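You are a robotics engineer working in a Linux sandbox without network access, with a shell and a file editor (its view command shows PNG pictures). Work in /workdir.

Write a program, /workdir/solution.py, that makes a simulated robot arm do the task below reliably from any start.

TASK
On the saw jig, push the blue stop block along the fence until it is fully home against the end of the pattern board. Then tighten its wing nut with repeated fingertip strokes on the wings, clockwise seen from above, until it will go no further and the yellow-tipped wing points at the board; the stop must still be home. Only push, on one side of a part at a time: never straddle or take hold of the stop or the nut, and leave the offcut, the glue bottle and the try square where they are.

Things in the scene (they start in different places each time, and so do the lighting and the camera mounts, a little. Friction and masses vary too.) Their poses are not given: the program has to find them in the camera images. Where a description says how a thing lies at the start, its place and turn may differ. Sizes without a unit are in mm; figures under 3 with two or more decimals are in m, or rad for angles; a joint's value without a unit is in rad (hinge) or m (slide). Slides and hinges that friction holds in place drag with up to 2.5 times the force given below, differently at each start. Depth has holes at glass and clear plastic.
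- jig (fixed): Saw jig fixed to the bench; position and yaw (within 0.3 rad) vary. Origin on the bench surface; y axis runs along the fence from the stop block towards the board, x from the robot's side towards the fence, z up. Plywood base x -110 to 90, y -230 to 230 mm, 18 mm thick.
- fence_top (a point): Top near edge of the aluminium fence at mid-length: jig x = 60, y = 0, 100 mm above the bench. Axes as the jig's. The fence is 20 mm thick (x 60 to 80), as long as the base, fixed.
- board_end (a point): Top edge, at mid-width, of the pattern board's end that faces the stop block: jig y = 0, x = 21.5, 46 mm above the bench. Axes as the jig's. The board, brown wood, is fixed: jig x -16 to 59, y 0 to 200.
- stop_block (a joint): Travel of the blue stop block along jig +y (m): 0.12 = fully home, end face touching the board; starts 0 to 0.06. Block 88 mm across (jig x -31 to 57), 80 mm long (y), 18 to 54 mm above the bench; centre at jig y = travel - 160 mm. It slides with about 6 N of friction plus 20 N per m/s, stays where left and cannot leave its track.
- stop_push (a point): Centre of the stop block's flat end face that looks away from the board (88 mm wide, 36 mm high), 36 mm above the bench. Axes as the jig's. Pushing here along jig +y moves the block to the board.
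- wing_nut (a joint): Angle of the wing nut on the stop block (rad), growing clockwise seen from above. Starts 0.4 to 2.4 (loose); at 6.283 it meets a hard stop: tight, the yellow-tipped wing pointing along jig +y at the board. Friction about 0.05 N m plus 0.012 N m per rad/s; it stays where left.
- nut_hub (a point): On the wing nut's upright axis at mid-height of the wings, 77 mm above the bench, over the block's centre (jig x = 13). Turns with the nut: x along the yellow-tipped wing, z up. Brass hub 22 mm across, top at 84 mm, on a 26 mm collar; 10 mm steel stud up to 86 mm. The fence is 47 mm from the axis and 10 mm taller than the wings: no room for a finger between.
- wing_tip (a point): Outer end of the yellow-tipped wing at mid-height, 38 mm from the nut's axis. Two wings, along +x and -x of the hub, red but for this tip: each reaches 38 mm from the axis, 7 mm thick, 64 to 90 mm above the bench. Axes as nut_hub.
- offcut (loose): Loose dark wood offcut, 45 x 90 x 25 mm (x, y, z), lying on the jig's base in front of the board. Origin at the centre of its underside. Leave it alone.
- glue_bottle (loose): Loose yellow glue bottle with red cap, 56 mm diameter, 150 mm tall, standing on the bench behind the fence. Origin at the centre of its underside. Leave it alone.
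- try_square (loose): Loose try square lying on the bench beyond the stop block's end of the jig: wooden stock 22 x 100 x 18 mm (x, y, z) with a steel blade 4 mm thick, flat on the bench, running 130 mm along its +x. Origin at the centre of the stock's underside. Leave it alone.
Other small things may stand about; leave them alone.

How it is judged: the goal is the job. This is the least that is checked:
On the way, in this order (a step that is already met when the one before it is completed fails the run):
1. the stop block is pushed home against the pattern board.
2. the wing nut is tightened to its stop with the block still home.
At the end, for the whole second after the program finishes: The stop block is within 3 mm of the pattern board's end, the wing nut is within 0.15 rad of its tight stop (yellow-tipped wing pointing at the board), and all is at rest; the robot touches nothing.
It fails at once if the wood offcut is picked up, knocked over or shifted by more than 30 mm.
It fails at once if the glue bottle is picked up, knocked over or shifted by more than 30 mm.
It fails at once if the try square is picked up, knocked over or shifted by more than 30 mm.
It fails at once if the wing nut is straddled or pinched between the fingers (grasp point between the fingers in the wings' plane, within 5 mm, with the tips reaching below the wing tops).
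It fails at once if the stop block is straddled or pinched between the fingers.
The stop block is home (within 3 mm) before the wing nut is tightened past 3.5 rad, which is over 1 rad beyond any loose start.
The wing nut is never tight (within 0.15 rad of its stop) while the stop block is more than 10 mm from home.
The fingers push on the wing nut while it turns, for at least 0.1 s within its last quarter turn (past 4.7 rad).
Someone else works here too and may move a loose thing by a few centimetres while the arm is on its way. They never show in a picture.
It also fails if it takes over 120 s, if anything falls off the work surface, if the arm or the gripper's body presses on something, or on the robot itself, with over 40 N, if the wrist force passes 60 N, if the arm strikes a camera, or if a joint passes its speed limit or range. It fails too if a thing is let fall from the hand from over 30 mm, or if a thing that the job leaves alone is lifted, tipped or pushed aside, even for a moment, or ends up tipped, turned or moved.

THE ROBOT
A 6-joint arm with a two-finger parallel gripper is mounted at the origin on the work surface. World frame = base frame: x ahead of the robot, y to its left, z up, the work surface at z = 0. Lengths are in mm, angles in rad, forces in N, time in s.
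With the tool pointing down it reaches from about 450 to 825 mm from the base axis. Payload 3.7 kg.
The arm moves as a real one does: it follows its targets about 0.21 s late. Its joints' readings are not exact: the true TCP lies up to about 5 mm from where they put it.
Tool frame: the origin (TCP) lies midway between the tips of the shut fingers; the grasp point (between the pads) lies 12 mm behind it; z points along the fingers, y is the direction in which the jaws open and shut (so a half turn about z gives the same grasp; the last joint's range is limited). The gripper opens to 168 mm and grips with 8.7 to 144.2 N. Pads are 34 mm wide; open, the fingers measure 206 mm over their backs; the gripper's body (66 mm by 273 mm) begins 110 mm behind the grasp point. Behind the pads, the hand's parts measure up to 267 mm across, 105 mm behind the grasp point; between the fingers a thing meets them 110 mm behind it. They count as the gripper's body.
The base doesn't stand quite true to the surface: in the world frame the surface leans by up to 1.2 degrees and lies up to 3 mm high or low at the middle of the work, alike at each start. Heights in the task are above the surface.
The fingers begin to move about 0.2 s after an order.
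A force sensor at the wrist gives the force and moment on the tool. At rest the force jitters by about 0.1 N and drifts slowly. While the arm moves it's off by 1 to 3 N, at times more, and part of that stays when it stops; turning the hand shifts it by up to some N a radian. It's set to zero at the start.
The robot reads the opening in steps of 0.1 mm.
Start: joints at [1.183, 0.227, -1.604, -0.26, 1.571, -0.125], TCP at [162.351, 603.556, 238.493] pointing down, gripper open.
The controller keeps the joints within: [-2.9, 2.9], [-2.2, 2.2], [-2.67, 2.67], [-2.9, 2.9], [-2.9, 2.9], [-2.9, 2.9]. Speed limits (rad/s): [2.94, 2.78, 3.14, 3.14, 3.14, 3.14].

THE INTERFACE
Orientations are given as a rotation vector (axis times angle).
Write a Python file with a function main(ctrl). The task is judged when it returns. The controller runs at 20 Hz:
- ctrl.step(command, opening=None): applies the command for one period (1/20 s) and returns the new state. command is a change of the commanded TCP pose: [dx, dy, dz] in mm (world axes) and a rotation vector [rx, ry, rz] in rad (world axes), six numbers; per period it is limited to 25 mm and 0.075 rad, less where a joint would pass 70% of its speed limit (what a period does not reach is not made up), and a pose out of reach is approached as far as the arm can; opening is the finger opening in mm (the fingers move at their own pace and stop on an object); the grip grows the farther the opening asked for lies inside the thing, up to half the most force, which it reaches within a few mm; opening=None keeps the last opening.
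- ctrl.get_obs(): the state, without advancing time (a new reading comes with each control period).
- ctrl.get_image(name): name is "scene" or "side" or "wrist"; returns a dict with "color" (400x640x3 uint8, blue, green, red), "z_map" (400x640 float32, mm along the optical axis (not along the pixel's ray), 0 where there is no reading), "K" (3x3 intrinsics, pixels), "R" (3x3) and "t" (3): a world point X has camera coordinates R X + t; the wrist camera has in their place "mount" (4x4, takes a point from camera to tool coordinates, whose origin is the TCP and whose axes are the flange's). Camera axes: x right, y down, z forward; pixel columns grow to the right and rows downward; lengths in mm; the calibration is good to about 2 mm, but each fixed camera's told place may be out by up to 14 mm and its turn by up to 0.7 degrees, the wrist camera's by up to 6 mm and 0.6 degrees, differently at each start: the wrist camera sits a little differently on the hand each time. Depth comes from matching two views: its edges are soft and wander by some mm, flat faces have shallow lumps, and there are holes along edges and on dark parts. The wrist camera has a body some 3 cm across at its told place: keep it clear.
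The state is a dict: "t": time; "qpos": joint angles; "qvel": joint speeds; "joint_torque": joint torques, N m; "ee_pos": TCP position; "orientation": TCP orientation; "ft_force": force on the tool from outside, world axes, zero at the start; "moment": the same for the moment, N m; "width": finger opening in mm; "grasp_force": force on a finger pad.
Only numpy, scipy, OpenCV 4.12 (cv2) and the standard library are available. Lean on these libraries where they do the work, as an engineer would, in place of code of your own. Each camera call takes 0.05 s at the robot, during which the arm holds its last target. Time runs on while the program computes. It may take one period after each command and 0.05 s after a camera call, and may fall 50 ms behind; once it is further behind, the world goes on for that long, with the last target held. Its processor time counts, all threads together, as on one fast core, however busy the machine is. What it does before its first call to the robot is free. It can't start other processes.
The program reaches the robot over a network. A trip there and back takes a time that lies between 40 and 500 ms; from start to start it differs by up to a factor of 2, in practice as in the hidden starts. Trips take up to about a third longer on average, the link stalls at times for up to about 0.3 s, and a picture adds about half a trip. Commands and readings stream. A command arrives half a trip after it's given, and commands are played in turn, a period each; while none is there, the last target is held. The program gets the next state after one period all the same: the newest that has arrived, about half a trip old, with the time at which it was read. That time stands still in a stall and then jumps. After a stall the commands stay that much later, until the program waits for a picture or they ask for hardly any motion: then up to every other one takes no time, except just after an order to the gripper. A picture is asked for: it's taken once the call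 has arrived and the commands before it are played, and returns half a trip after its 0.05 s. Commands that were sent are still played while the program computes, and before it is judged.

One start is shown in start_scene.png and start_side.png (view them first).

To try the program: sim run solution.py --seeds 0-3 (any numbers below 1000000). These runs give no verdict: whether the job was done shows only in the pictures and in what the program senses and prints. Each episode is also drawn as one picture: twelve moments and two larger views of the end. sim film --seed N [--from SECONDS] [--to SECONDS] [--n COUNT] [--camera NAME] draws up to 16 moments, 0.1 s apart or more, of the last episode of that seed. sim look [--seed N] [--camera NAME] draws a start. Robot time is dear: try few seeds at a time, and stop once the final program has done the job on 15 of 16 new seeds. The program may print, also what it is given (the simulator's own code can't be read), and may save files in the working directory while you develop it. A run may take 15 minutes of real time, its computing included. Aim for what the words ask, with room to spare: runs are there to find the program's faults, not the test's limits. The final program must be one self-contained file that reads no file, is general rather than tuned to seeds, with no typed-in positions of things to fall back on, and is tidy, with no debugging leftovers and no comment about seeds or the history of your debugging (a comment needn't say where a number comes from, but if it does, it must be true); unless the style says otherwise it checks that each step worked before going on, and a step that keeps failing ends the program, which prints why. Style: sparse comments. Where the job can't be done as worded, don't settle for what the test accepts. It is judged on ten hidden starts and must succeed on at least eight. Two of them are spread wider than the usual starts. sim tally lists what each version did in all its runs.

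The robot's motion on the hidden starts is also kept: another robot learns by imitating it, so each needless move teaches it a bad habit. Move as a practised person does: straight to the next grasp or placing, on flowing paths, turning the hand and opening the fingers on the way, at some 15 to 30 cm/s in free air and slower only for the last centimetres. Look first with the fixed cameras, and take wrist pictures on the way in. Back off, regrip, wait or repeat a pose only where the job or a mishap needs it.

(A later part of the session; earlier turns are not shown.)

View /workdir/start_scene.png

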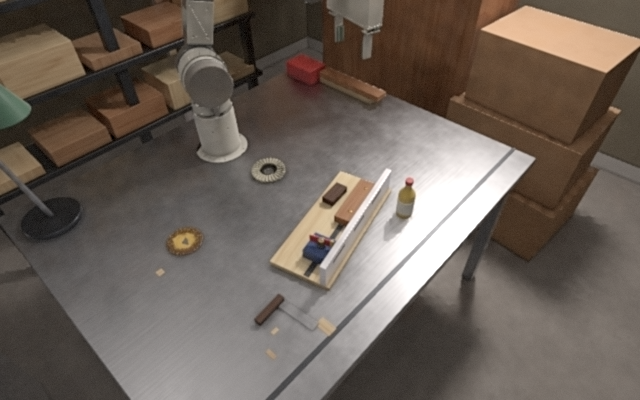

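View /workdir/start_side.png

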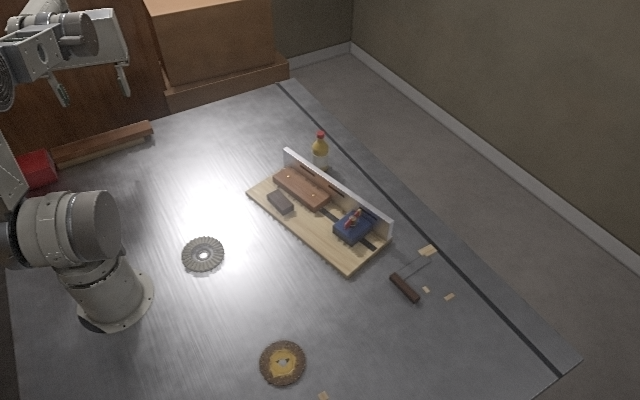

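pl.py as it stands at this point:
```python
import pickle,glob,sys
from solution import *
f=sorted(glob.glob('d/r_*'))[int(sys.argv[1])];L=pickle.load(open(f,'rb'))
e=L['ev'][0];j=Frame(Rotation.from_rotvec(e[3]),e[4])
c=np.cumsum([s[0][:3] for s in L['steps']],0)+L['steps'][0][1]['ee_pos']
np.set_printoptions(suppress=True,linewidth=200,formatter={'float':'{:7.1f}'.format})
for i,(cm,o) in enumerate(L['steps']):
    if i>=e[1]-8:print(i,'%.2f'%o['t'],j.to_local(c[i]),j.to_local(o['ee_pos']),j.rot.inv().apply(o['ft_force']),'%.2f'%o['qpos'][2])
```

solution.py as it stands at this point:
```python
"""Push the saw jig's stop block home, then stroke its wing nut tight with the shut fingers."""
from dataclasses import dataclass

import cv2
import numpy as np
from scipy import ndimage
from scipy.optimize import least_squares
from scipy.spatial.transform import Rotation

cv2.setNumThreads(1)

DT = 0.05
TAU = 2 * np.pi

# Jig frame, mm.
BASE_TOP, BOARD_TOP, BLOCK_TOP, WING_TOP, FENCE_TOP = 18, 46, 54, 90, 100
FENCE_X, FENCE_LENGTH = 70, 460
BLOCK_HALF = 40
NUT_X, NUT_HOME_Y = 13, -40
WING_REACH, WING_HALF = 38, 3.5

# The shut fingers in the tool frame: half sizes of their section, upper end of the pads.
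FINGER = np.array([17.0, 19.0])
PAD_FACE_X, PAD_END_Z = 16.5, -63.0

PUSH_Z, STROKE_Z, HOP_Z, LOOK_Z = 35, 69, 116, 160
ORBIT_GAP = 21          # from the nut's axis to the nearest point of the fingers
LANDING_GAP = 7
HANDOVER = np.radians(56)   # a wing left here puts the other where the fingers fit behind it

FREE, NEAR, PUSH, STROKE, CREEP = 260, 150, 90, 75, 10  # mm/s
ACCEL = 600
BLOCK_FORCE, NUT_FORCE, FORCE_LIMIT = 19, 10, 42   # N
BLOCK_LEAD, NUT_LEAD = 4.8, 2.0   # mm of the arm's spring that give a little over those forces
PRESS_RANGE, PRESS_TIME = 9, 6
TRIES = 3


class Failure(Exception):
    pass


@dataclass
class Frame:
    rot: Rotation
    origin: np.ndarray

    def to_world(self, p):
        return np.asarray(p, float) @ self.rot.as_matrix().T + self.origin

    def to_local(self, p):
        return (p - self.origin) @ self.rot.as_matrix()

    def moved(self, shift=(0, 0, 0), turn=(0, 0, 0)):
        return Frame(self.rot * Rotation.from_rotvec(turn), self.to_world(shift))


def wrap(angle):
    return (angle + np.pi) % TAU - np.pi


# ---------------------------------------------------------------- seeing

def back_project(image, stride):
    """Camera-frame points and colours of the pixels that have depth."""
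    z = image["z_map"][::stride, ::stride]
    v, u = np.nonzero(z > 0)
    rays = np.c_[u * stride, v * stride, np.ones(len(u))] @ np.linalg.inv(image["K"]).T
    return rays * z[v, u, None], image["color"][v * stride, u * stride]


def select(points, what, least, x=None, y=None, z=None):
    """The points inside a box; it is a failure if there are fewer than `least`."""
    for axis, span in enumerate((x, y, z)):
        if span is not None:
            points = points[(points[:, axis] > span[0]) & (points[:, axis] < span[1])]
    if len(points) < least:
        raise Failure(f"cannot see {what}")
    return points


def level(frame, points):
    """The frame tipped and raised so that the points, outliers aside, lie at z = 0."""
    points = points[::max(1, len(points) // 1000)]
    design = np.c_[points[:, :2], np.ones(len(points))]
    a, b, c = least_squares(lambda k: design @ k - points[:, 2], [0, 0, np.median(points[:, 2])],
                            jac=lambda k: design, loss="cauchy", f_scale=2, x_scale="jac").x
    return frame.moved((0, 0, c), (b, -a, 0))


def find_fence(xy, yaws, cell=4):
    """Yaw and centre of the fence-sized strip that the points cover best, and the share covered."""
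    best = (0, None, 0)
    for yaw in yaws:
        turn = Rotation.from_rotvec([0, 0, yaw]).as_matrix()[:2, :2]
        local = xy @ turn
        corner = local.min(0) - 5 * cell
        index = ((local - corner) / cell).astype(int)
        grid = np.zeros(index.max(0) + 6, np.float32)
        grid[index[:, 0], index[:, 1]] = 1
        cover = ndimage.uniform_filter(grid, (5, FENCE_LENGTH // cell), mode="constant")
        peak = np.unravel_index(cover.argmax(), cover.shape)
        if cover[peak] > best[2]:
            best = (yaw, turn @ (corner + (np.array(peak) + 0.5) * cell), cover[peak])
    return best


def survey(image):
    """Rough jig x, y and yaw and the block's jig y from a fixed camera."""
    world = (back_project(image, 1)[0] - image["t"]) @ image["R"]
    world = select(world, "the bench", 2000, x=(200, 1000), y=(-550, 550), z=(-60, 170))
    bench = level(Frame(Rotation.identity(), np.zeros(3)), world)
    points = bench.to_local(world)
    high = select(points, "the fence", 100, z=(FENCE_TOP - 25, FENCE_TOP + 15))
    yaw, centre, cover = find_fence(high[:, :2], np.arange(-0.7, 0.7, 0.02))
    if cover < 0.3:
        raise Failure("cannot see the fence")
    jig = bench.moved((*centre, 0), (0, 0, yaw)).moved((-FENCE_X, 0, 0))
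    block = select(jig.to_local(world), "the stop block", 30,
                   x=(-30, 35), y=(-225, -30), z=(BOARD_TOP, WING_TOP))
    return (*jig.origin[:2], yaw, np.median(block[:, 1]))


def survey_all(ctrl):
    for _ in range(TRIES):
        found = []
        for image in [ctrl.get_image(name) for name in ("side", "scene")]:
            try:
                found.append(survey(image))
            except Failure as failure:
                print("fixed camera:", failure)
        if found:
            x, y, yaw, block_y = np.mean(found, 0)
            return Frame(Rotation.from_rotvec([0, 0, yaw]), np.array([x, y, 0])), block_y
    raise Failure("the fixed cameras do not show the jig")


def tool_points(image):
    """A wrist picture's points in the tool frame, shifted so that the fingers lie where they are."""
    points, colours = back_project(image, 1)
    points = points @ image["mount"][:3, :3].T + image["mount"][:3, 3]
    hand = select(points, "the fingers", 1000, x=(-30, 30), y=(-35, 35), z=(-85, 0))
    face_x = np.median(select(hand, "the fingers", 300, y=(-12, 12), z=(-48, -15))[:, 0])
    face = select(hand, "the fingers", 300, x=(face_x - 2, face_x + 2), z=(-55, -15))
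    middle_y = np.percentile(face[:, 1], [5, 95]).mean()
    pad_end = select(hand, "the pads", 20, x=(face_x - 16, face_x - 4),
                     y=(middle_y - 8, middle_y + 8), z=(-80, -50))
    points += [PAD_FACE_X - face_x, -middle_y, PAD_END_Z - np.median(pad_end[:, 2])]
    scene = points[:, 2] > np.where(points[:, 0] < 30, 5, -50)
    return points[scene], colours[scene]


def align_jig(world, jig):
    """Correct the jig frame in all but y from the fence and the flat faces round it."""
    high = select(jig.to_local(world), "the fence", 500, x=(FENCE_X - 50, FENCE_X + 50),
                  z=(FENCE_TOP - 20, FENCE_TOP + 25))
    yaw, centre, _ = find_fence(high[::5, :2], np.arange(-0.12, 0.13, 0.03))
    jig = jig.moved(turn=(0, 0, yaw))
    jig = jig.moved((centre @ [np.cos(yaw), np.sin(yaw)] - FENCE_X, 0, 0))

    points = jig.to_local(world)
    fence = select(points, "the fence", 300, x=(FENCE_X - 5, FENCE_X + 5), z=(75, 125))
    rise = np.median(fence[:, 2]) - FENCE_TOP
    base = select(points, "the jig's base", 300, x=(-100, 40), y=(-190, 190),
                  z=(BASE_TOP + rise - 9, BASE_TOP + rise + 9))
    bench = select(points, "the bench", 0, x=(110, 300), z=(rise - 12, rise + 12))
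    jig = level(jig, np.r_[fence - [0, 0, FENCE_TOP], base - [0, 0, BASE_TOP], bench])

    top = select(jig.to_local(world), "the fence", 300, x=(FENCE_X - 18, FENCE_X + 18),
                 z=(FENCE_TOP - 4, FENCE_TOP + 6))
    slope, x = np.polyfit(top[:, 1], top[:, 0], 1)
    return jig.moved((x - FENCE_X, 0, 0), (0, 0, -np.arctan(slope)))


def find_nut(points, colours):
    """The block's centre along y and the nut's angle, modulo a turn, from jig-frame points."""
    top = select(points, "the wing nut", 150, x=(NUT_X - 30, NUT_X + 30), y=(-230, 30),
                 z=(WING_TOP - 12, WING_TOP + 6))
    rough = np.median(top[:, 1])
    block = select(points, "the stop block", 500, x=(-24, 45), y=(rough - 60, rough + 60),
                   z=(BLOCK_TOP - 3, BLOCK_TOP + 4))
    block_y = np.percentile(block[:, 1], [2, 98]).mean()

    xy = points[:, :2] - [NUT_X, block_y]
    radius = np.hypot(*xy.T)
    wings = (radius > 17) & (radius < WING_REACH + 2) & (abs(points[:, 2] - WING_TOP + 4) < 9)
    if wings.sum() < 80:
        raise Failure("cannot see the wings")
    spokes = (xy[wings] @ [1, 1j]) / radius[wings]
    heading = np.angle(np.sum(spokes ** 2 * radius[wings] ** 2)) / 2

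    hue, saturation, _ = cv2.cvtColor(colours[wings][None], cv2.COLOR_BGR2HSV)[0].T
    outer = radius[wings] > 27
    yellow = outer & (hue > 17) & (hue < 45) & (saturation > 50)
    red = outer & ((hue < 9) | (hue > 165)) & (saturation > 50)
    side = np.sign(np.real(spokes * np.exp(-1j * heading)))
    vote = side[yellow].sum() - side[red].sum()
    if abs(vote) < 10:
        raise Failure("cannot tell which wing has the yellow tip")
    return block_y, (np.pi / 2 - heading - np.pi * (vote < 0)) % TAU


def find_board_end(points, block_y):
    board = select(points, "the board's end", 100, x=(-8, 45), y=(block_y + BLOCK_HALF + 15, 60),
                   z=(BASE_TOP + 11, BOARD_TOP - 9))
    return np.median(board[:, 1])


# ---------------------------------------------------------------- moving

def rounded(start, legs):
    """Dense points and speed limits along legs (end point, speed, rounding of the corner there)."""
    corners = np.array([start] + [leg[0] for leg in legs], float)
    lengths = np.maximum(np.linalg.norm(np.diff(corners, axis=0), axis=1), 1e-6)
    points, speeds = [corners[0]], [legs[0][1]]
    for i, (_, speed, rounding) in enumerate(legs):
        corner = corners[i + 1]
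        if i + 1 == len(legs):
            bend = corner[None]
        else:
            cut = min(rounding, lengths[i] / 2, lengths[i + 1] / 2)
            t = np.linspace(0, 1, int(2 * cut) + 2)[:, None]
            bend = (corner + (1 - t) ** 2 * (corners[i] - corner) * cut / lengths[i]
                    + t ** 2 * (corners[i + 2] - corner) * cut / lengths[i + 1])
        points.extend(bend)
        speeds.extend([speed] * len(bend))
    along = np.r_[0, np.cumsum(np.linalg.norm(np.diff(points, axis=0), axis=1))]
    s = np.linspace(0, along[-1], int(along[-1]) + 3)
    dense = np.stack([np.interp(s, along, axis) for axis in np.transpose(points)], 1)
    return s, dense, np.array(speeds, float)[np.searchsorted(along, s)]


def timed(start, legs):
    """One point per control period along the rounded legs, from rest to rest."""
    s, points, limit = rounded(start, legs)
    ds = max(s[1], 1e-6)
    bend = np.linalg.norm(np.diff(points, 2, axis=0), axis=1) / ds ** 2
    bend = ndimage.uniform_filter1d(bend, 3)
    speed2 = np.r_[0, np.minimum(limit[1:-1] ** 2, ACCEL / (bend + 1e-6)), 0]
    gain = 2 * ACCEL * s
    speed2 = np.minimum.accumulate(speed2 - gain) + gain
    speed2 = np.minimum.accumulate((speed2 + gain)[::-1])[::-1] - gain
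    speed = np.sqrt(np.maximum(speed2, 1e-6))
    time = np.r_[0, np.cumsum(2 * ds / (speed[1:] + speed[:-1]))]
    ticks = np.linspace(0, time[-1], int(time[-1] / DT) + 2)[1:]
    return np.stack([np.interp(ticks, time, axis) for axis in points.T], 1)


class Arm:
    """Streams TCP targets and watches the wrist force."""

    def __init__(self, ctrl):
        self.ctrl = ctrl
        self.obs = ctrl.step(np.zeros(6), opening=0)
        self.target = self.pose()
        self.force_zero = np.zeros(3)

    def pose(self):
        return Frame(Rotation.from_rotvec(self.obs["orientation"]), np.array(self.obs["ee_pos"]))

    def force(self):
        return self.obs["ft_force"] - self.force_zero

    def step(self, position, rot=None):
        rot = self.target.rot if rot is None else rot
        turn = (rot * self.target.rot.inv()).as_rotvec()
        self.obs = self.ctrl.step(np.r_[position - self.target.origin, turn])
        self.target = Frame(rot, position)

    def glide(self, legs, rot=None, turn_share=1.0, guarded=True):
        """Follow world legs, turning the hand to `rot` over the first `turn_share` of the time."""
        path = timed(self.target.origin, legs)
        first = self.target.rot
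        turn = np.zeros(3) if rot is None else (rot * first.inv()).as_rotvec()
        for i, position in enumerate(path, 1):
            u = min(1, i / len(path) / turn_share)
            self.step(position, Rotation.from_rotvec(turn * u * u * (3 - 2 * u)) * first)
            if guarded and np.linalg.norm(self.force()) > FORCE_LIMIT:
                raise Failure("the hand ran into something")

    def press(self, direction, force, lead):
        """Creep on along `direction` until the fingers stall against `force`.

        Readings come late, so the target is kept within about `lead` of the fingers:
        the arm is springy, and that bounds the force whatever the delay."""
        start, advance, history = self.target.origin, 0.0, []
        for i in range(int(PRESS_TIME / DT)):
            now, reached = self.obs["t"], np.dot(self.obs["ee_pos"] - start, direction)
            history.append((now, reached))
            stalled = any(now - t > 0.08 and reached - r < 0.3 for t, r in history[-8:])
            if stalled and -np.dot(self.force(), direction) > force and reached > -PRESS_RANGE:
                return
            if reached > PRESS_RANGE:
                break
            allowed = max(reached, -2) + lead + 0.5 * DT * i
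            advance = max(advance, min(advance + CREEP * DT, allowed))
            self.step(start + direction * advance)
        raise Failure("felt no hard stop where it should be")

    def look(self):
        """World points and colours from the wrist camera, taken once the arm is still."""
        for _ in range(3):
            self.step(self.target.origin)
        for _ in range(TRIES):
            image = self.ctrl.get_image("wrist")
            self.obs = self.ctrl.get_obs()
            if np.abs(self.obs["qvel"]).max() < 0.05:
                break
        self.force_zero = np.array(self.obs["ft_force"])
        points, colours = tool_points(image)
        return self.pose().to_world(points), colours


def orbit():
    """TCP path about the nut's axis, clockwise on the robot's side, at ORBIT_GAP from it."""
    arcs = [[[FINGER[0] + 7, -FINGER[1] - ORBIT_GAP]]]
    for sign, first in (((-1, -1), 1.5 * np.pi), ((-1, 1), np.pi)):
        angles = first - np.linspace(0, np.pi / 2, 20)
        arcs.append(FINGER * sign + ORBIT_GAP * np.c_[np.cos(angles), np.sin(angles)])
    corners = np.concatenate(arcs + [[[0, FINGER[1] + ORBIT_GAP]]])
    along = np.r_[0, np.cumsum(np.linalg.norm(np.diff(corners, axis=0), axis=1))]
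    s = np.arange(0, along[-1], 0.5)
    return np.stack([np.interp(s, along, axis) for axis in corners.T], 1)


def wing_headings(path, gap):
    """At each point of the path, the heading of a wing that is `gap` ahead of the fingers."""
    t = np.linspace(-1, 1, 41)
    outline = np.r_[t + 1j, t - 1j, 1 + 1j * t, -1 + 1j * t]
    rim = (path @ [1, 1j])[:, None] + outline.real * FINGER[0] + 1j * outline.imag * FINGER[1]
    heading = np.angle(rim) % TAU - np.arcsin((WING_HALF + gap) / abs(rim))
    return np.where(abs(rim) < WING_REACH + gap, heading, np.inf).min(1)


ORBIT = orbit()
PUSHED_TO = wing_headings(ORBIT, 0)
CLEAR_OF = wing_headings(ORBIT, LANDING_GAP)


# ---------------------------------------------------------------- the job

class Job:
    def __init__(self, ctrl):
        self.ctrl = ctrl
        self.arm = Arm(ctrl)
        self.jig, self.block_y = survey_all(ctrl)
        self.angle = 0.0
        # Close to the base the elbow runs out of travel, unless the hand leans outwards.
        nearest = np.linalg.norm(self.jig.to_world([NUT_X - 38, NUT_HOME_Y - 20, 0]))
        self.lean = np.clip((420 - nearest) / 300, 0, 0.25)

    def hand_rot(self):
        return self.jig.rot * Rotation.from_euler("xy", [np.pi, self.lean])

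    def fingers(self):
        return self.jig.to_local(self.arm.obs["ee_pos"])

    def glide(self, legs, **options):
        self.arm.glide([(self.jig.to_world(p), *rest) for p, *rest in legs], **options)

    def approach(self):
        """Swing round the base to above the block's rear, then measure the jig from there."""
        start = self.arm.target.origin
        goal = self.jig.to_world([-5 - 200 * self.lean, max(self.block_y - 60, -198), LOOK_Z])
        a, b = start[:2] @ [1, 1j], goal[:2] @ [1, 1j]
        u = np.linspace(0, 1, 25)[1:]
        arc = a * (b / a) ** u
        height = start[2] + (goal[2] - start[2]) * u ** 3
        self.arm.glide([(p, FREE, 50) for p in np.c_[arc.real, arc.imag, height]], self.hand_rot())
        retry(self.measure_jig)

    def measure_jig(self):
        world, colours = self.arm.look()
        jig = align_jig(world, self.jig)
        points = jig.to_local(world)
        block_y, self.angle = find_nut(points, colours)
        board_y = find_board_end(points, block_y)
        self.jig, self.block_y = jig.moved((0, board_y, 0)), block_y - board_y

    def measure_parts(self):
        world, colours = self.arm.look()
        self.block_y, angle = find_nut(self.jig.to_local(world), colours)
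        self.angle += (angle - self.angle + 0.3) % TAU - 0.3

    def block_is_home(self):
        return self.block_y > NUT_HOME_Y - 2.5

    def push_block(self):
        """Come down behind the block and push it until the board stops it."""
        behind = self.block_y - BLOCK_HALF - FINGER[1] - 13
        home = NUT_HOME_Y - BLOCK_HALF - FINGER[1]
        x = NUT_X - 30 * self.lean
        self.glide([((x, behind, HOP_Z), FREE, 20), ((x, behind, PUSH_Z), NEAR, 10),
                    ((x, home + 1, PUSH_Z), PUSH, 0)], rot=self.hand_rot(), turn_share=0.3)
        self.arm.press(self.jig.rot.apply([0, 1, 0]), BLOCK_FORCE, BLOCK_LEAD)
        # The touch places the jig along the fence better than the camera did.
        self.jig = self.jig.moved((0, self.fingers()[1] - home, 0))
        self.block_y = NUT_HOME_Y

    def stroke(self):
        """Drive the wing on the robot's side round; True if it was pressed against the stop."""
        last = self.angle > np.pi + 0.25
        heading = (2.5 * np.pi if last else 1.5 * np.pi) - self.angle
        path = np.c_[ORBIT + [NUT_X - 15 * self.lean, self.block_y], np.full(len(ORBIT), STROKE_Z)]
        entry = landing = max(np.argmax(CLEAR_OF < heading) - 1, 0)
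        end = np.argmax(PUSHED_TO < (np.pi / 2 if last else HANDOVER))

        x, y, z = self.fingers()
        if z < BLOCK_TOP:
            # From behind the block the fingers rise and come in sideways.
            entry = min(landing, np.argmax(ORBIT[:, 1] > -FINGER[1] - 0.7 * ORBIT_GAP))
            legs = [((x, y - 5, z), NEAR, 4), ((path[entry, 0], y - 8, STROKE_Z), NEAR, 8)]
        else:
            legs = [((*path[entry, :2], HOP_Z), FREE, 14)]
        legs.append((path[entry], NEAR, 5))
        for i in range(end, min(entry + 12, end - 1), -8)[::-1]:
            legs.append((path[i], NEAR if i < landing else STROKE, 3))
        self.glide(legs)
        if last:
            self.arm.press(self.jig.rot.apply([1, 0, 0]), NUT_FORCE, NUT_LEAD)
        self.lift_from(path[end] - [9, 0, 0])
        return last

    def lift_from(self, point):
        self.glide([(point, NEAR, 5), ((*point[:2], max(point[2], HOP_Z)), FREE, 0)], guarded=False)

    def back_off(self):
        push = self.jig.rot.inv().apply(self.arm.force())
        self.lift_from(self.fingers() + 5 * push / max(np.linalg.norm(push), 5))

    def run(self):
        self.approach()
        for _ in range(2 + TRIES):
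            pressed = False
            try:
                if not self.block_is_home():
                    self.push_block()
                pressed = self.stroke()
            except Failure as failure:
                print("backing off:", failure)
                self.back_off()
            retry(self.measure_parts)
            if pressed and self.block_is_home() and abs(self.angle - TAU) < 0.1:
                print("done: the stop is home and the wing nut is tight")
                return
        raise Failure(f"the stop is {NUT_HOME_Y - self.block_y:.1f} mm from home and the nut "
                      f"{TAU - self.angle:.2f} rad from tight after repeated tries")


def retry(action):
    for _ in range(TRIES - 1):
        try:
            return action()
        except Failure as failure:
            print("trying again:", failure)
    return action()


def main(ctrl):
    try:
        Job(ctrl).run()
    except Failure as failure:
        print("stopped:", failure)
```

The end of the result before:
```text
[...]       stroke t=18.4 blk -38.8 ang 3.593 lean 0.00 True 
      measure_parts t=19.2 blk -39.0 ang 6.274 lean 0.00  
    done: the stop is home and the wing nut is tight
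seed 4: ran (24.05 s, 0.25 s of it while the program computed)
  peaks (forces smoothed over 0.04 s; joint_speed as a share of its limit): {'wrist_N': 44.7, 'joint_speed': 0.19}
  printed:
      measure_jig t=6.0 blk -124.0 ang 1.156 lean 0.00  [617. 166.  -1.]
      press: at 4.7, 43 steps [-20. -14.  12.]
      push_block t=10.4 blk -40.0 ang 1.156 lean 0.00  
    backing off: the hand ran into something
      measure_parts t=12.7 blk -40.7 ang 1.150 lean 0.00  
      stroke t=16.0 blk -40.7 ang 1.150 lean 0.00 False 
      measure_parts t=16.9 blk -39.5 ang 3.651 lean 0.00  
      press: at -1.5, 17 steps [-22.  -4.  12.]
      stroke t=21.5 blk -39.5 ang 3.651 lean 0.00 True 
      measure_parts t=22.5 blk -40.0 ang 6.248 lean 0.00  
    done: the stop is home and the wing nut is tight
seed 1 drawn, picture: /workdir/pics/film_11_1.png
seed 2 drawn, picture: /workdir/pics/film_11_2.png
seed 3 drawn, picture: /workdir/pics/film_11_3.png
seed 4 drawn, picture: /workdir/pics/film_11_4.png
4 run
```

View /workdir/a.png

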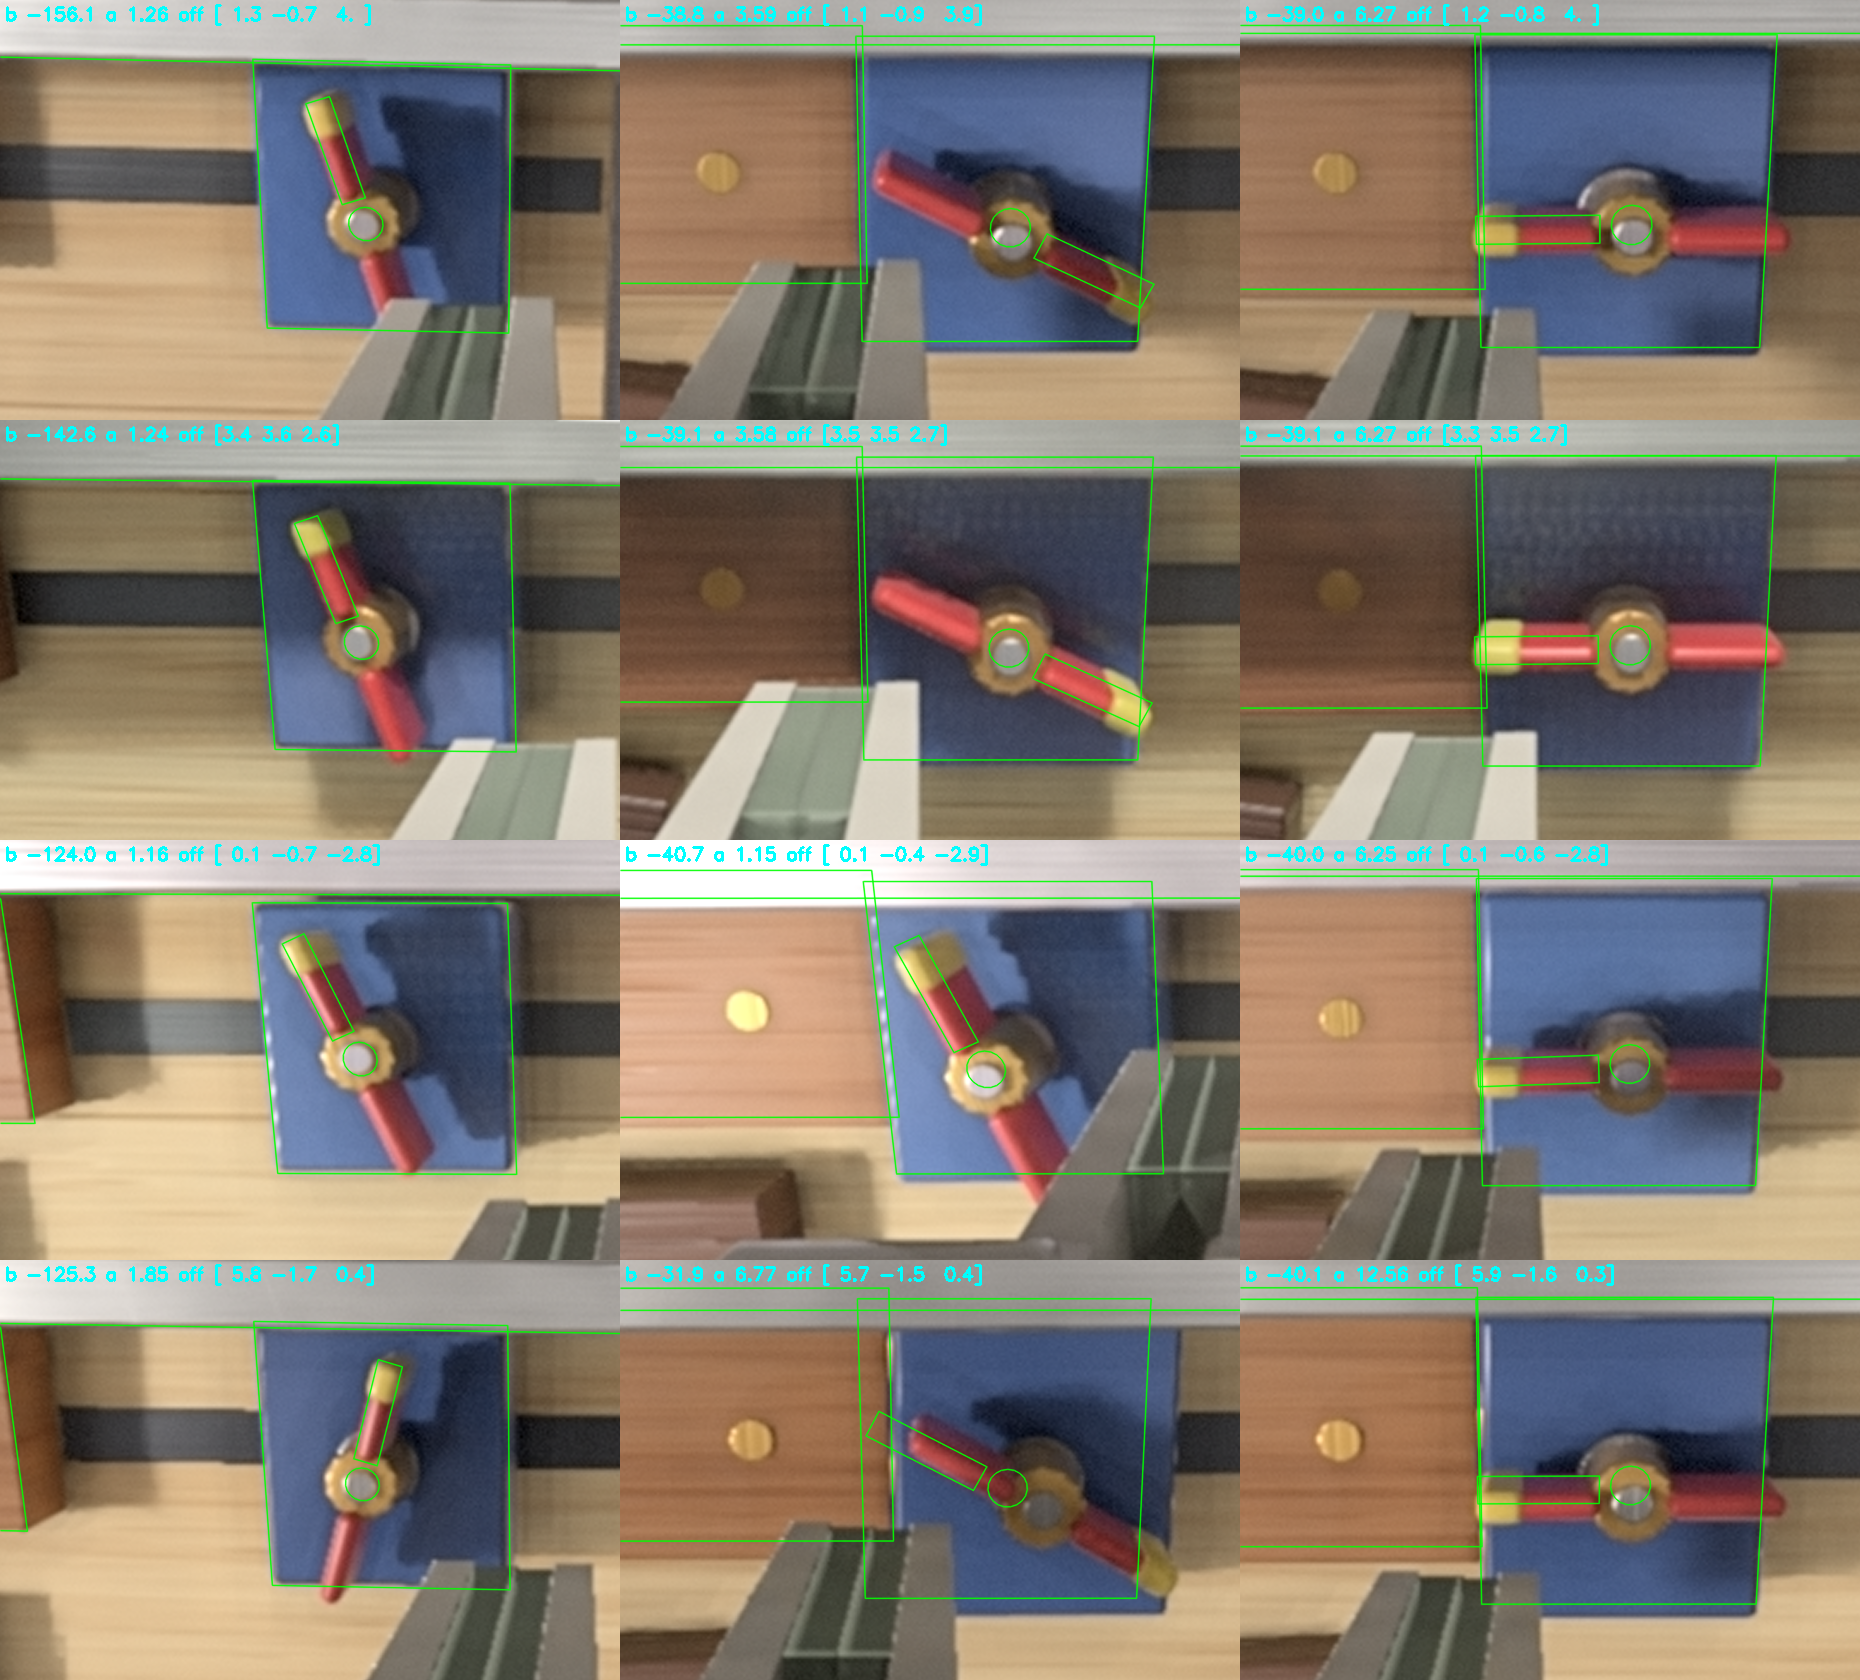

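```bash
cd /workdir; cat > an.py <<'E'
import pickle,glob,sys
from solution import *
np.set_printoptions(suppress=True,linewidth=200,precision=1)
for f in sorted(glob.glob('d/r_*'))[-int(sys.argv[1]):]:
    L=pickle.load(open(f,'rb'));e=L['ev'][0];j=Frame(Rotation.from_rotvec(e[3]),e[4]);print('==',e[4],'yaw %.2f'%e[3][2])
    for n,im,o,k in L['imgs'][2:]:
        P,c=tool_points(im);W=Frame(Rotation.from_rotvec(o['orientation']),o['ee_pos']).to_world(P)
        j2=align_jig(W,j);b,a=find_nut(j2.to_local(W),c)
        print(k,'qv %.3f'%abs(o['qvel']).max(),'nut',j.to_local(j2.to_world([13,b,70])),(j.rot.inv()*j2.rot).as_rotvec()*1000,'a %.3f'%a, 'settle',L['steps'][min(k+3,len(L['steps'])-1)][1]['ee_pos']-o['ee_pos'])
    F=np.array([j.rot.inv().apply(s[1]['ft_force']) for s in L['steps']]);N=np.linalg.norm(F,axis=1)
    for i in range(1,len(N)-1):
        if N[i]>15 and N[i]==N[max(0,i-15):i+15].max():print('  peak',i,'%.1f'%L['steps'][i][1]['t'],F[i],'%.0f'%N[i],j.to_local(L['steps'][i][1]['ee_pos']))
E
python3 an.py 5; python3 pl.py -2 | sed -n 35,125p
```

```text
== [425.8 -56.8   3.1] yaw -0.29
89 qv 0.009 nut [  13.  -112.4   70. ] [ 0.1 -0.2  0. ] a 2.224 settle [-0.5 -0.6 -0.2]
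213 qv 0.018 nut [ 11.8 -37.7  70.3] [ 1.4  9.2 -4.4] a 3.415 settle [ 0.1 -0.2  0.6]
310 qv 0.023 nut [ 11.8 -38.5  70.2] [ 0.3  7.9 -4.2] a 6.270 settle [  0.1   0.2 -36.2]
  peak 157 9.7 [ 13.5 -29.3 -22. ] 39 [  9.7 -98.3  36.4]
  peak 301 17.5 [-26.3  -5.9  16.4] 32 [-8.1  1.9 68.7]
== [446.3 123.3   1.1] yaw 0.04
76 qv 0.006 nut [  13.  -156.1   70. ] [ 0.2 -0.3  0.1] a 1.259 settle [-0.3 -0.6 -0.2]
225 qv 0.029 nut [ 10.6 -37.9  72.7] [ 1.1  8.1 -1. ] a 3.594 settle [-0.  -0.2  0.3]
323 qv 0.041 nut [ 10.6 -38.2  72.1] [ 0.7  6.7 -1.3] a 6.274 settle [  0.9   0.  -40.8]
  peak 112 7.5 [  2.5 -12.5  -9.7] 16 [  12.5 -209.4   36.4]
  peak 131 8.4 [-10.7 -12.9   4.2] 17 [  12.2 -129.3   35.9]
  peak 165 10.1 [ -1.  -23.   -5.3] 24 [ 12.  -97.9  35.9]
  peak 315 18.2 [-30.5  -5.9  20.7] 37 [-7.7  2.  68.7]
== [589.1  67.5   0.8] yaw 0.26
87 qv 0.008 nut [  13.  -142.6   69.9] [-0.  -0.4 -0.1] a 1.242 settle [-0.2 -0.7 -0.3]
243 qv 0.008 nut [ 11.2 -37.   71.3] [2.7 7.5 0.3] a 3.582 settle [ 0.3 -0.1  0.8]
350 qv 0.008 nut [ 10.9 -36.8  70.2] [ 2.4  5.9 -0.3] a 6.282 settle [  5.3   2.1 -45.6]
  peak 127 8.8 [  4.6 -13.6  -9.9] 17 [  12.8 -188.6   37. ]
  peak 187 11.8 [ 12.8 -25.8 -20.4] 35 [ 12.2 -96.6  37. ]
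  peak 344 20.5 [-38.8   5.   24.7] 46 [-6.8  3.2 69. ]
== [616.7 165.9  -1.4] yaw -0.26
74 qv 0.009 nut [  13. -124.   70.] [-0.1  0.2  0. ] a 1.156 settle [-0.2 -1.  -0.4]
192 qv 0.006 nut [ 11.  -35.2  71.9] [-0.6  5.9  2.4] a 1.163 settle [ 0.4 -0.   1. ]
259 qv 0.010 nut [ 10.3 -34.5  73.6] [-0.7  6.2  2.6] a 3.652 settle [0.3 0.  0.9]
354 qv 0.007 nut [  9.7 -34.4  71.4] [-0.9  5.9  2.6] a 6.261 settle [  3.8  -1.5 -45.2]
  peak 123 8.5 [-10.5 -10.7   4.6] 16 [  13.4 -128.9   36.4]
  peak 170 10.9 [-24.6 -29.9  21.8] 44 [ 13.8 -93.3  36.1]
  peak 348 21.4 [-28.6 -12.4  18.2] 36 [-8.7  5.6 68.7]
== [470.4  35.5  -0.4] yaw -0.26
81 qv 0.010 nut [  13.  -125.3   70. ] [-0.6  0.  -0. ] a 1.850 settle [-0.4 -0.7 -0.3]
238 qv 0.018 nut [  9.2 -36.5  74.6] [-0.3  8.4  3.2] a 3.659 settle [ 0.1 -0.   0.3]
322 qv 0.014 nut [ 10.4 -35.4  75.1] [0.3 4.  2.3] a 3.654 settle [0.1 0.  0.5]
405 qv 0.012 nut [  9.  -35.8  72.6] [-0.1  8.3  2.4] a 3.653 settle [0.4 0.1 0.9]
502 qv 0.007 nut [  9.2 -36.5  72.8] [-0.1  6.9  3.1] a 0.003 settle [ 0.1 -0.   0.2]
  peak 132 8.8 [-10.4 -15.    9. ] 20 [  12.8 -124.4   36.8]
  peak 186 11.6 [-17.2 -26.7  17.4] 36 [ 12.7 -94.9  36.7]
  peak 495 29.5 [-40.9 -11.1  32. ] 53 [-9.2  3.7 68.4]
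100 7.40 [   13.0  -166.9    35.0] [   13.0  -195.2    81.5] [    0.1     0.8     0.2] -1.99
101 7.45 [   13.0  -162.5    35.0] [   13.4  -195.2    74.2] [   -0.2     1.1     0.0] -2.00
102 7.48 [   13.0  -158.0    35.0] [   13.5  -195.2    69.4] [   -0.1     0.6     0.6] -2.00
103 7.53 [   13.0  -153.6    35.0] [   13.6  -195.2    62.1] [    0.3     1.2     0.1] -2.00
104 7.58 [   13.0  -149.1    35.0] [   13.3  -195.2    55.2] [   -0.3     0.6    -0.5] -2.01
105 7.62 [   13.0  -144.7    35.0] [   13.1  -195.2    50.0] [   -0.0     1.0    -0.5] -2.01
106 7.67 [   13.0  -140.2    35.0] [   12.8  -194.8    44.7] [    0.4     0.9    -0.8] -2.01
107 7.72 [   13.0  -135.8    35.0] [   12.6  -193.6    40.8] [    0.3    -0.2    -1.1] -2.01
108 7.75 [   13.0  -131.3    35.0] [   12.6  -192.6    39.4] [    0.7    -0.1    -1.1] -2.01
109 7.80 [   13.0  -126.9    35.0] [   12.2  -189.7    37.4] [    0.7     0.2    -1.4] -2.01
110 7.90 [   13.0  -122.4    35.0] [   12.3  -182.0    36.3] [    0.3     1.5    -0.3] -2.01
111 7.95 [   13.0  -117.9    35.0] [   12.8  -177.7    36.7] [   -0.5     1.9    -0.1] -2.01
112 8.00 [   13.0  -113.5    35.0] [   13.2  -175.0    36.8] [   -9.7   -10.1     4.8] -2.00
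113 8.05 [   13.0  -109.0    35.0] [   13.3  -171.4    36.7] [   -9.0   -10.6     5.5] -2.00
114 8.10 [   13.0  -104.6    35.0] [   13.3  -167.2    36.7] [   -9.3   -10.8     4.7] -2.00
115 8.15 [   13.0  -100.9    35.0] [   13.4  -162.8    36.6] [   -9.0   -11.1     5.6] -1.99
116 8.19 [   13.0   -98.9    35.0] [   13.4  -159.2    36.6] [   -9.1   -11.1     5.2] -1.99
117 8.24 [   13.0   -98.0    35.0] [   13.4  -154.8    36.6] [   -9.0   -10.1     5.6] -1.98
118 8.29 [   13.0   -97.5    35.0] [   13.4  -150.4    36.5] [   -9.2    -9.7     5.6] -1.98
119 8.35 [   13.0   -97.0    35.0] [   13.4  -145.2    36.5] [   -9.6    -9.4     5.3] -1.97
120 8.40 [   13.0   -96.5    35.0] [   13.4  -140.7    36.5] [  -10.3   -10.1     4.8] -1.97
121 8.45 [   13.0   -96.0    35.0] [   13.4  -136.3    36.5] [  -10.3   -10.1     5.3] -1.96
122 8.49 [   13.0   -95.5    35.0] [   13.4  -132.6    36.4] [  -10.2    -9.7     5.0] -1.96
123 8.53 [   13.0   -95.1    35.0] [   13.4  -128.9    36.4] [  -10.5   -10.7     4.6] -1.96
124 8.58 [   13.0   -95.1    35.0] [   13.4  -124.5    36.4] [   -9.9   -10.8     4.6] -1.95
125 8.64 [   13.0   -95.0    35.0] [   13.4  -119.3    36.4] [   -9.1   -10.3     4.4] -1.94
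126 8.68 [   13.0   -95.0    35.0] [   13.4  -116.4    36.4] [   -9.1   -10.2     4.9] -1.94
127 8.72 [   13.0   -95.0    35.0] [   13.4  -112.0    36.3] [   -9.6    -9.1     5.3] -1.94
128 8.75 [   13.0   -95.0    35.0] [   13.4  -109.9    36.3] [   -9.2    -8.9     4.6] -1.93
129 8.80 [   13.0   -94.9    35.0] [   13.3  -106.3    36.3] [   -7.7    -8.2     4.9] -1.93
130 8.90 [   13.0   -94.9    35.0] [   13.3  -101.6    36.3] [   -7.0    -7.6     4.0] -1.92
131 8.95 [   13.0   -94.9    35.0] [   13.3  -100.3    36.3] [   -6.9    -7.9     3.8] -1.92
132 9.00 [   13.0   -94.9    35.0] [   13.3   -99.3    36.3] [   -7.2    -8.3     3.3] -1.92
133 9.04 [   13.0   -94.4    35.0] [   13.3   -98.7    36.3] [   -7.8    -8.5     3.7] -1.92
134 9.09 [   13.0   -93.9    35.0] [   13.3   -98.1    36.3] [   -7.7    -8.6     3.8] -1.92
135 9.14 [   13.0   -93.4    35.0] [   13.3   -97.5    36.3] [   -7.6    -8.5     3.9] -1.92
136 9.19 [   13.0   -92.9    35.0] [   13.3   -97.1    36.3] [   -8.1    -8.3     3.7] -1.92
137 9.24 [   13.0   -92.4    35.0] [   13.3   -96.8    36.3] [   -7.6    -8.2     3.6] -1.92
138 9.27 [   13.0   -91.9    35.0] [   13.3   -96.6    36.3] [   -7.7    -8.2     3.6] -1.92
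139 9.31 [   13.0   -91.4    35.0] [   13.3   -96.5    36.3] [   -8.0    -8.3     3.6] -1.92
140 9.35 [   13.0   -91.2    35.0] [   13.3   -96.4    36.3] [   -8.0    -8.3     3.6] -1.92
141 9.43 [   13.0   -91.0    35.0] [   13.3   -96.3    36.3] [   -8.1    -8.1     3.4] -1.92
142 9.48 [   13.0   -90.9    35.0] [   13.3   -96.3    36.3] [   -8.0    -8.3     3.6] -1.92
143 9.53 [   13.0   -90.8    35.0] [   13.3   -96.2    36.3] [   -8.0    -8.3     3.7] -1.92
144 9.58 [   13.0   -90.8    35.0] [   13.3   -96.2    36.3] [   -8.0    -8.4     3.7] -1.91
145 9.64 [   13.0   -90.7    35.0] [   13.3   -96.1    36.3] [   -8.2    -8.5     3.7] -1.91
146 9.69 [   13.0   -90.6    35.0] [   13.3   -95.9    36.3] [   -8.2    -8.6     3.7] -1.91
147 9.75 [   13.0   -90.4    35.0] [   13.3   -95.6    36.3] [   -8.4    -8.5     3.9] -1.91
148 9.80 [   13.0   -90.0    35.0] [   13.3   -95.2    36.3] [   -8.4    -8.8     4.0] -1.91
149 9.83 [   13.0   -89.6    35.0] [   13.3   -94.9    36.3] [   -8.3    -8.6     3.8] -1.91
150 9.89 [   13.0   -89.3    35.0] [   13.3   -94.3    36.3] [   -8.8    -8.8     4.1] -1.91
151 9.94 [   13.0   -88.8    35.0] [   13.3   -93.8    36.3] [   -8.5    -8.5     4.1] -1.91
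152 9.98 [   13.0   -88.3    35.0] [   13.2   -93.4    36.3] [   -8.4    -8.8     4.2] -1.91
153 10.05 [   13.0   -87.8    35.0] [   13.3   -93.3    36.3] [  -12.7   -13.6     9.2] -1.91
154 10.10 [   13.0   -87.6    35.0] [   13.3   -93.3    36.3] [  -12.5   -14.2     8.5] -1.91
155 10.15 [   13.0   -87.5    35.0] [   13.3   -93.3    36.3] [  -13.8   -15.0     9.9] -1.91
156 10.18 [   13.0   -87.5    35.0] [   13.3   -93.3    36.3] [  -14.3   -15.4    10.6] -1.91
157 10.23 [   13.0   -87.5    35.0] [   13.3   -93.3    36.3] [  -15.2   -16.0    11.3] -1.91
158 10.30 [   13.0   -87.5    35.0] [   13.3   -93.3    36.3] [  -15.1   -16.7    11.0] -1.91
159 10.35 [   13.0   -87.4    35.0] [   13.4   -93.3    36.3] [  -14.6   -17.4    10.6] -1.91
160 10.38 [   13.0   -87.4    35.0] [   13.4   -93.3    36.2] [  -15.2   -18.2    11.5] -1.91
161 10.43 [   13.0   -88.3    35.1] [   13.5   -93.3    36.2] [  -16.2   -19.4    12.4] -1.91
162 10.50 [   13.1   -90.3    35.3] [   13.5   -93.3    36.2] [  -17.2   -21.0    13.5] -1.91
163 10.53 [   13.2   -93.9    35.7] [   13.5   -93.3    36.2] [  -17.8   -21.8    14.3] -1.91
164 10.58 [   13.3   -96.7    36.6] [   13.6   -93.3    36.2] [  -18.7   -23.3    15.3] -1.91
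165 10.60 [   13.0   -98.3    38.6] [   13.6   -93.3    36.2] [  -19.2   -23.9    15.8] -1.91
166 10.65 [   12.5   -98.8    42.1] [   13.6   -93.3    36.2] [  -20.6   -25.7    17.3] -1.91
167 10.75 [   11.8   -99.3    47.0] [   13.7   -93.3    36.1] [  -22.2   -28.2    19.3] -1.91
168 10.80 [   10.8   -99.8    53.3] [   13.8   -93.3    36.1] [  -23.3   -29.1    20.6] -1.91
169 10.83 [   10.9   -99.7    52.5] [   13.8   -93.3    36.1] [  -24.1   -29.5    21.5] -1.91
170 10.88 [   10.9   -99.3    50.6] [   13.8   -93.3    36.1] [  -24.6   -29.9    21.8] -1.91
171 10.93 [   10.9   -98.6    47.2] [   13.8   -93.3    36.1] [  -24.5   -29.8    21.7] -1.91
172 11.00 [   11.0   -97.9    43.8] [   13.8   -93.3    36.1] [  -24.3   -29.8    21.6] -1.91
173 11.05 [   11.0   -97.4    41.7] [   13.8   -93.3    36.1] [  -19.6   -23.3    15.2] -1.91
174 11.10 [   11.0   -96.9    41.5] [   13.7   -93.3    36.1] [   -9.7   -15.5     7.3] -1.91
175 11.12 [   11.0   -96.8    43.2] [   13.6   -93.3    36.2] [   -1.4    -9.6    -2.7] -1.91
176 11.18 [   11.0   -96.8    46.2] [   13.4   -93.3    36.6] [    0.7    -2.0    -3.1] -1.91
177 11.24 [   11.0   -96.8    50.6] [   13.4   -93.7    38.4] [   -0.1     1.1    -0.5] -1.91
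178 11.30 [   11.0   -96.8    56.4] [   12.9   -95.2    41.0] [    0.1     0.7    -1.0] -1.91
179 11.34 [   11.0   -96.8    63.6] [   12.4   -96.2    43.6] [   -0.9     0.5    -1.5] -1.91
180 11.39 [   11.0   -96.8    72.1] [   12.3   -97.1    47.6] [   -1.1     0.6    -0.4] -1.92
181 11.44 [   11.0   -96.8    82.0] [   12.9   -97.4    51.3] [   -0.3     1.1     1.6] -1.92
182 11.47 [   11.0   -96.8    91.0] [   13.4   -97.4    52.9] [    0.5     1.2     1.9] -1.92
183 11.53 [   11.0   -96.8    98.6] [   13.4   -97.4    53.2] [    0.0     1.0     0.8] -1.92
184 11.58 [   11.0   -96.8   104.9] [   12.9   -97.5    51.1] [    0.1     1.0     0.5] -1.92
185 11.63 [   11.0   -96.8   109.7] [   12.1   -97.6    48.0] [    0.4     0.5    -0.5] -1.92
186 11.70 [   11.0   -96.8   113.2] [   10.7   -97.7    44.1] [    0.0     1.1    -1.8] -1.92
187 11.75 [   11.0   -96.8   115.2] [   10.0   -97.5    42.9] [    0.4     1.2    -1.4] -1.92
188 11.79 [   11.0   -96.8   116.0] [    9.5   -97.4    42.9] [    0.4     0.9    -1.0] -1.92
189 11.84 [   11.0   -96.8   116.0] [    8.8   -97.3    44.3] [   -0.4     0.5    -2.1] -1.92
190 11.90 [   11.0   -96.8   116.0] [    8.7   -97.2    48.5] [   -0.8     0.1    -1.5] -1.92
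```

```bash
cd /workdir; python3 - <<'E'
s=open('solution.py').read()
a=s.index("    def press(");b=s.index("    def look(")
s=s[:a]+'''    def press(self, direction, stiffness):
        """Creep on along `direction` until the fingers stall against more than the part's drag.

        Readings come late, so the target never leads the fingers by more than the arm's spring
        takes up at PRESS_FORCE over the drag: that bounds the force whatever the delay."""
        start = self.target.origin
        # Pressed outwards the wrist gives upwards; going with it keeps the tips from wedging.
        outwards = direction[:2] @ start[:2] / np.linalg.norm(start[:2])
        course = direction + [0, 0, 0.65 * outwards]
        advance, slack, history, drags = 0.0, 0.0, [], []
        for _ in range(int(PRESS_TIME / DT)):
            now, reached = self.obs["t"], (self.obs["ee_pos"] - start) @ direction
            force = -self.force() @ direction
            history.append((now, reached))
            stalled = any(now - t > 0.08 and reached - r < 0.3 for t, r in history[-8:])
            if not stalled:
                drags.append(force)
            drag = max(np.median(drags), 0)
            if stalled and reached > -PRESS_RANGE:
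                if force > drag + PRESS_FORCE / 2:
                    return
                slack += 0.5 * DT
            if reached > PRESS_RANGE:
                break
            lead = (drag + PRESS_FORCE) / stiffness + slack
            advance = max(advance, min(advance + CREEP * DT, max(reached, -lead / 2) + lead))
            self.step(start + course * advance)
        raise Failure("felt no hard stop where it should be")

'''+s[b:]
a=s.index("BLOCK_FORCE, NUT");b=s.index("TRIES = 3")
s=s[:a]+"""PRESS_FORCE, FORCE_LIMIT = 10, 42   # N
PRESS_RANGE, PRESS_TIME = 9, 6      # mm, s
SIDEWAYS_STIFFNESS, OUTWARD_STIFFNESS = 4.3, 7.5   # N/mm, of the arm at the fingertips
"""+s[b:]
s=s.replace("BLOCK_FORCE, BLOCK_LEAD","SIDEWAYS_STIFFNESS").replace("NUT_FORCE, NUT_LEAD","OUTWARD_STIFFNESS")
s=s.replace("((x, home + 1, PUSH_Z), PUSH, 0)","((x, home + 3.5, PUSH_Z), PUSH, 0)")
s=s.replace('''        self.obs = ctrl.step(np.zeros(6), opening=0)
''','''        self.obs = ctrl.get_obs()
''').replace('''        self.ctrl = ctrl
        self.arm = Arm(ctrl)
        self.jig, self.block_y = survey_all(ctrl)
''','''        ctrl.step(np.zeros(6), opening=0)
        self.jig, self.block_y = survey_all(ctrl)
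        self.arm = Arm(ctrl)
''')
s=s.replace('''    block_y = np.percentile(block[:, 1], [2, 98]).mean()
''','''    ends = np.percentile(block[:, 1], [2, 98])
    if abs(np.ptp(ends) - 2 * BLOCK_HALF) > 12:
        raise Failure("cannot make out the stop block's ends")
    block_y = ends.mean()
''')
a=s.index("    def measure_parts(");b=s.index("    def block_is_home(")
s=s[:a]+'''    def measure_parts(self):
        world, colours = self.arm.look()
        jig = align_jig(world, self.jig)
        block_y, angle = find_nut(jig.to_local(world), colours)
        angle = self.angle + (angle - self.angle + 0.3) % TAU - 0.3
        if angle > TAU + 0.2 or block_y > NUT_HOME_Y + 6:
            raise Failure("the picture shows a part beyond its stop")
        self.jig, self.block_y, self.angle = jig, block_y, angle

'''+s[b:]
s=s.replace('''def wrap(angle):
    return (angle + np.pi) % TAU - np.pi


''','')
open('solution.py','w').write(s)
E
cat solution.py tail.py > dbg.py; sim run dbg.py --seeds 1,2,4,5; python3 an.py 4 | grep -v qv
```

```text
seed 1: ran (23.98 s, 0.28 s of it while the program computed)
  peaks (forces smoothed over 0.04 s; joint_speed as a share of its limit): {'wrist_N': 19.91, 'joint_speed': 0.16}
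  printed:
      measure_jig t=6.6 blk -142.6 ang 1.243 lean 0.00  [589.  66.   0.]
      press: at 0.0, 48 steps [ -1. -18.   3.]
      push_block t=11.5 blk -40.0 ang 1.243 lean 0.00  
      stroke t=14.7 blk -40.0 ang 1.243 lean 0.00 False 
      measure_parts t=15.8 blk -38.9 ang 3.585 lean 0.00  
      press: at 1.5, 34 steps [-7. -3. -1.]
      stroke t=21.3 blk -38.9 ang 3.585 lean 0.00 True 
      measure_parts t=22.3 blk -38.6 ang 6.264 lean 0.00  
    done: the stop is home and the wing nut is tight
seed 2: ran (22.49 s, 0.28 s of it while the program computed)
  peaks (forces smoothed over 0.04 s; joint_speed as a share of its limit): {'wrist_N': 25.43, 'joint_speed': 0.22}
  printed:
      measure_jig t=6.2 blk -125.8 ang 1.849 lean 0.00  [471.  36.  -0.]
      press: at 0.1, 35 steps [-12. -17.   4.]
      push_block t=10.2 blk -40.0 ang 1.849 lean 0.00  
      stroke t=13.2 blk -40.0 ang 1.849 lean 0.00 False 
      measure_parts t=14.2 blk -40.2 ang 3.654 lean 0.00  
      press: at 1.3, 38 steps [-9.  0. -1.]
      stroke t=19.9 blk -40.2 ang 3.654 lean 0.00 True 
      measure_parts t=20.9 blk -40.6 ang 6.281 lean 0.00  
    done: the stop is home and the wing nut is tight
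seed 4: ran (22.37 s, 0.28 s of it while the program computed)
  peaks (forces smoothed over 0.04 s; joint_speed as a share of its limit): {'wrist_N': 20.33, 'joint_speed': 0.19}
  printed:
      measure_jig t=5.9 blk -124.2 ang 1.159 lean 0.00  [617. 166.  -1.]
      press: at 1.8, 36 steps [ -5. -14.  -7.]
      push_block t=10.0 blk -40.0 ang 1.159 lean 0.00  
      stroke t=13.4 blk -40.0 ang 1.159 lean 0.00 False 
      measure_parts t=14.3 blk -40.4 ang 3.636 lean 0.00  
      press: at 1.4, 36 steps [-8. -2. -1.]
      stroke t=19.9 blk -40.4 ang 3.636 lean 0.00 True 
      measure_parts t=20.8 blk -40.7 ang 6.268 lean 0.00  
    done: the stop is home and the wing nut is tight
seed 5: ran (23.54 s, 0.26 s of it while the program computed)
  peaks (forces smoothed over 0.04 s; joint_speed as a share of its limit): {'wrist_N': 22.11, 'joint_speed': 0.16}
  printed:
      measure_jig t=6.6 blk -156.9 ang 1.171 lean 0.00  [570.  46.   0.]
      press: at -0.5, 35 steps [ -7. -18.   0.]
      push_block t=11.0 blk -40.0 ang 1.171 lean 0.00  
      stroke t=14.3 blk -40.0 ang 1.171 lean 0.00 False 
      measure_parts t=15.3 blk -39.4 ang 3.666 lean 0.00  
      press: at 1.3, 36 steps [-7.  0.  1.]
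      stroke t=20.9 blk -39.4 ang 3.666 lean 0.00 True 
      measure_parts t=21.9 blk -39.4 ang 6.276 lean 0.00  
    done: the stop is home and the wing nut is tight
seed 1 drawn, picture: /workdir/pics/film_15_1.png
seed 2 drawn, picture: /workdir/pics/film_15_2.png
seed 4 drawn, picture: /workdir/pics/film_15_4.png
seed 5 drawn, picture: /workdir/pics/film_15_5.png
4 run
== [616.9 166.3  -1.4] yaw -0.26
  peak 124 8.5 [-10.5 -10.7   4.3] 16 [  13.4 -125.4   36.3]
  peak 165 10.6 [ -4.1 -18.6  -4.7] 20 [ 13.  -93.7  36.6]
== [570.   45.6   0.5] yaw -0.14
  peak 131 9.0 [ -9.7 -14.5   8.8] 19 [  13.  -185.6   36.9]
  peak 183 11.6 [ -4.7 -21.6   0.9] 22 [ 12.6 -96.   36.7]
== [470.6  35.9  -0.5] yaw -0.26
  peak 132 8.8 [-10.1 -15.    8.6] 20 [  12.8 -126.1   36.7]
  peak 171 10.8 [ -7.  -24.8   2.9] 26 [ 12.5 -95.4  36.8]
== [589.   66.2   0.3] yaw 0.26
  peak 127 8.8 [  5.  -13.1 -10. ] 17 [  12.9 -189.6   37.1]
  peak 192 12.0 [ -5.2 -19.2   2.3] 20 [ 12.5 -95.5  36.8]
  peak 358 21.2 [-17.2   0.8   2. ] 17 [-7.   4.7 71.8]
```

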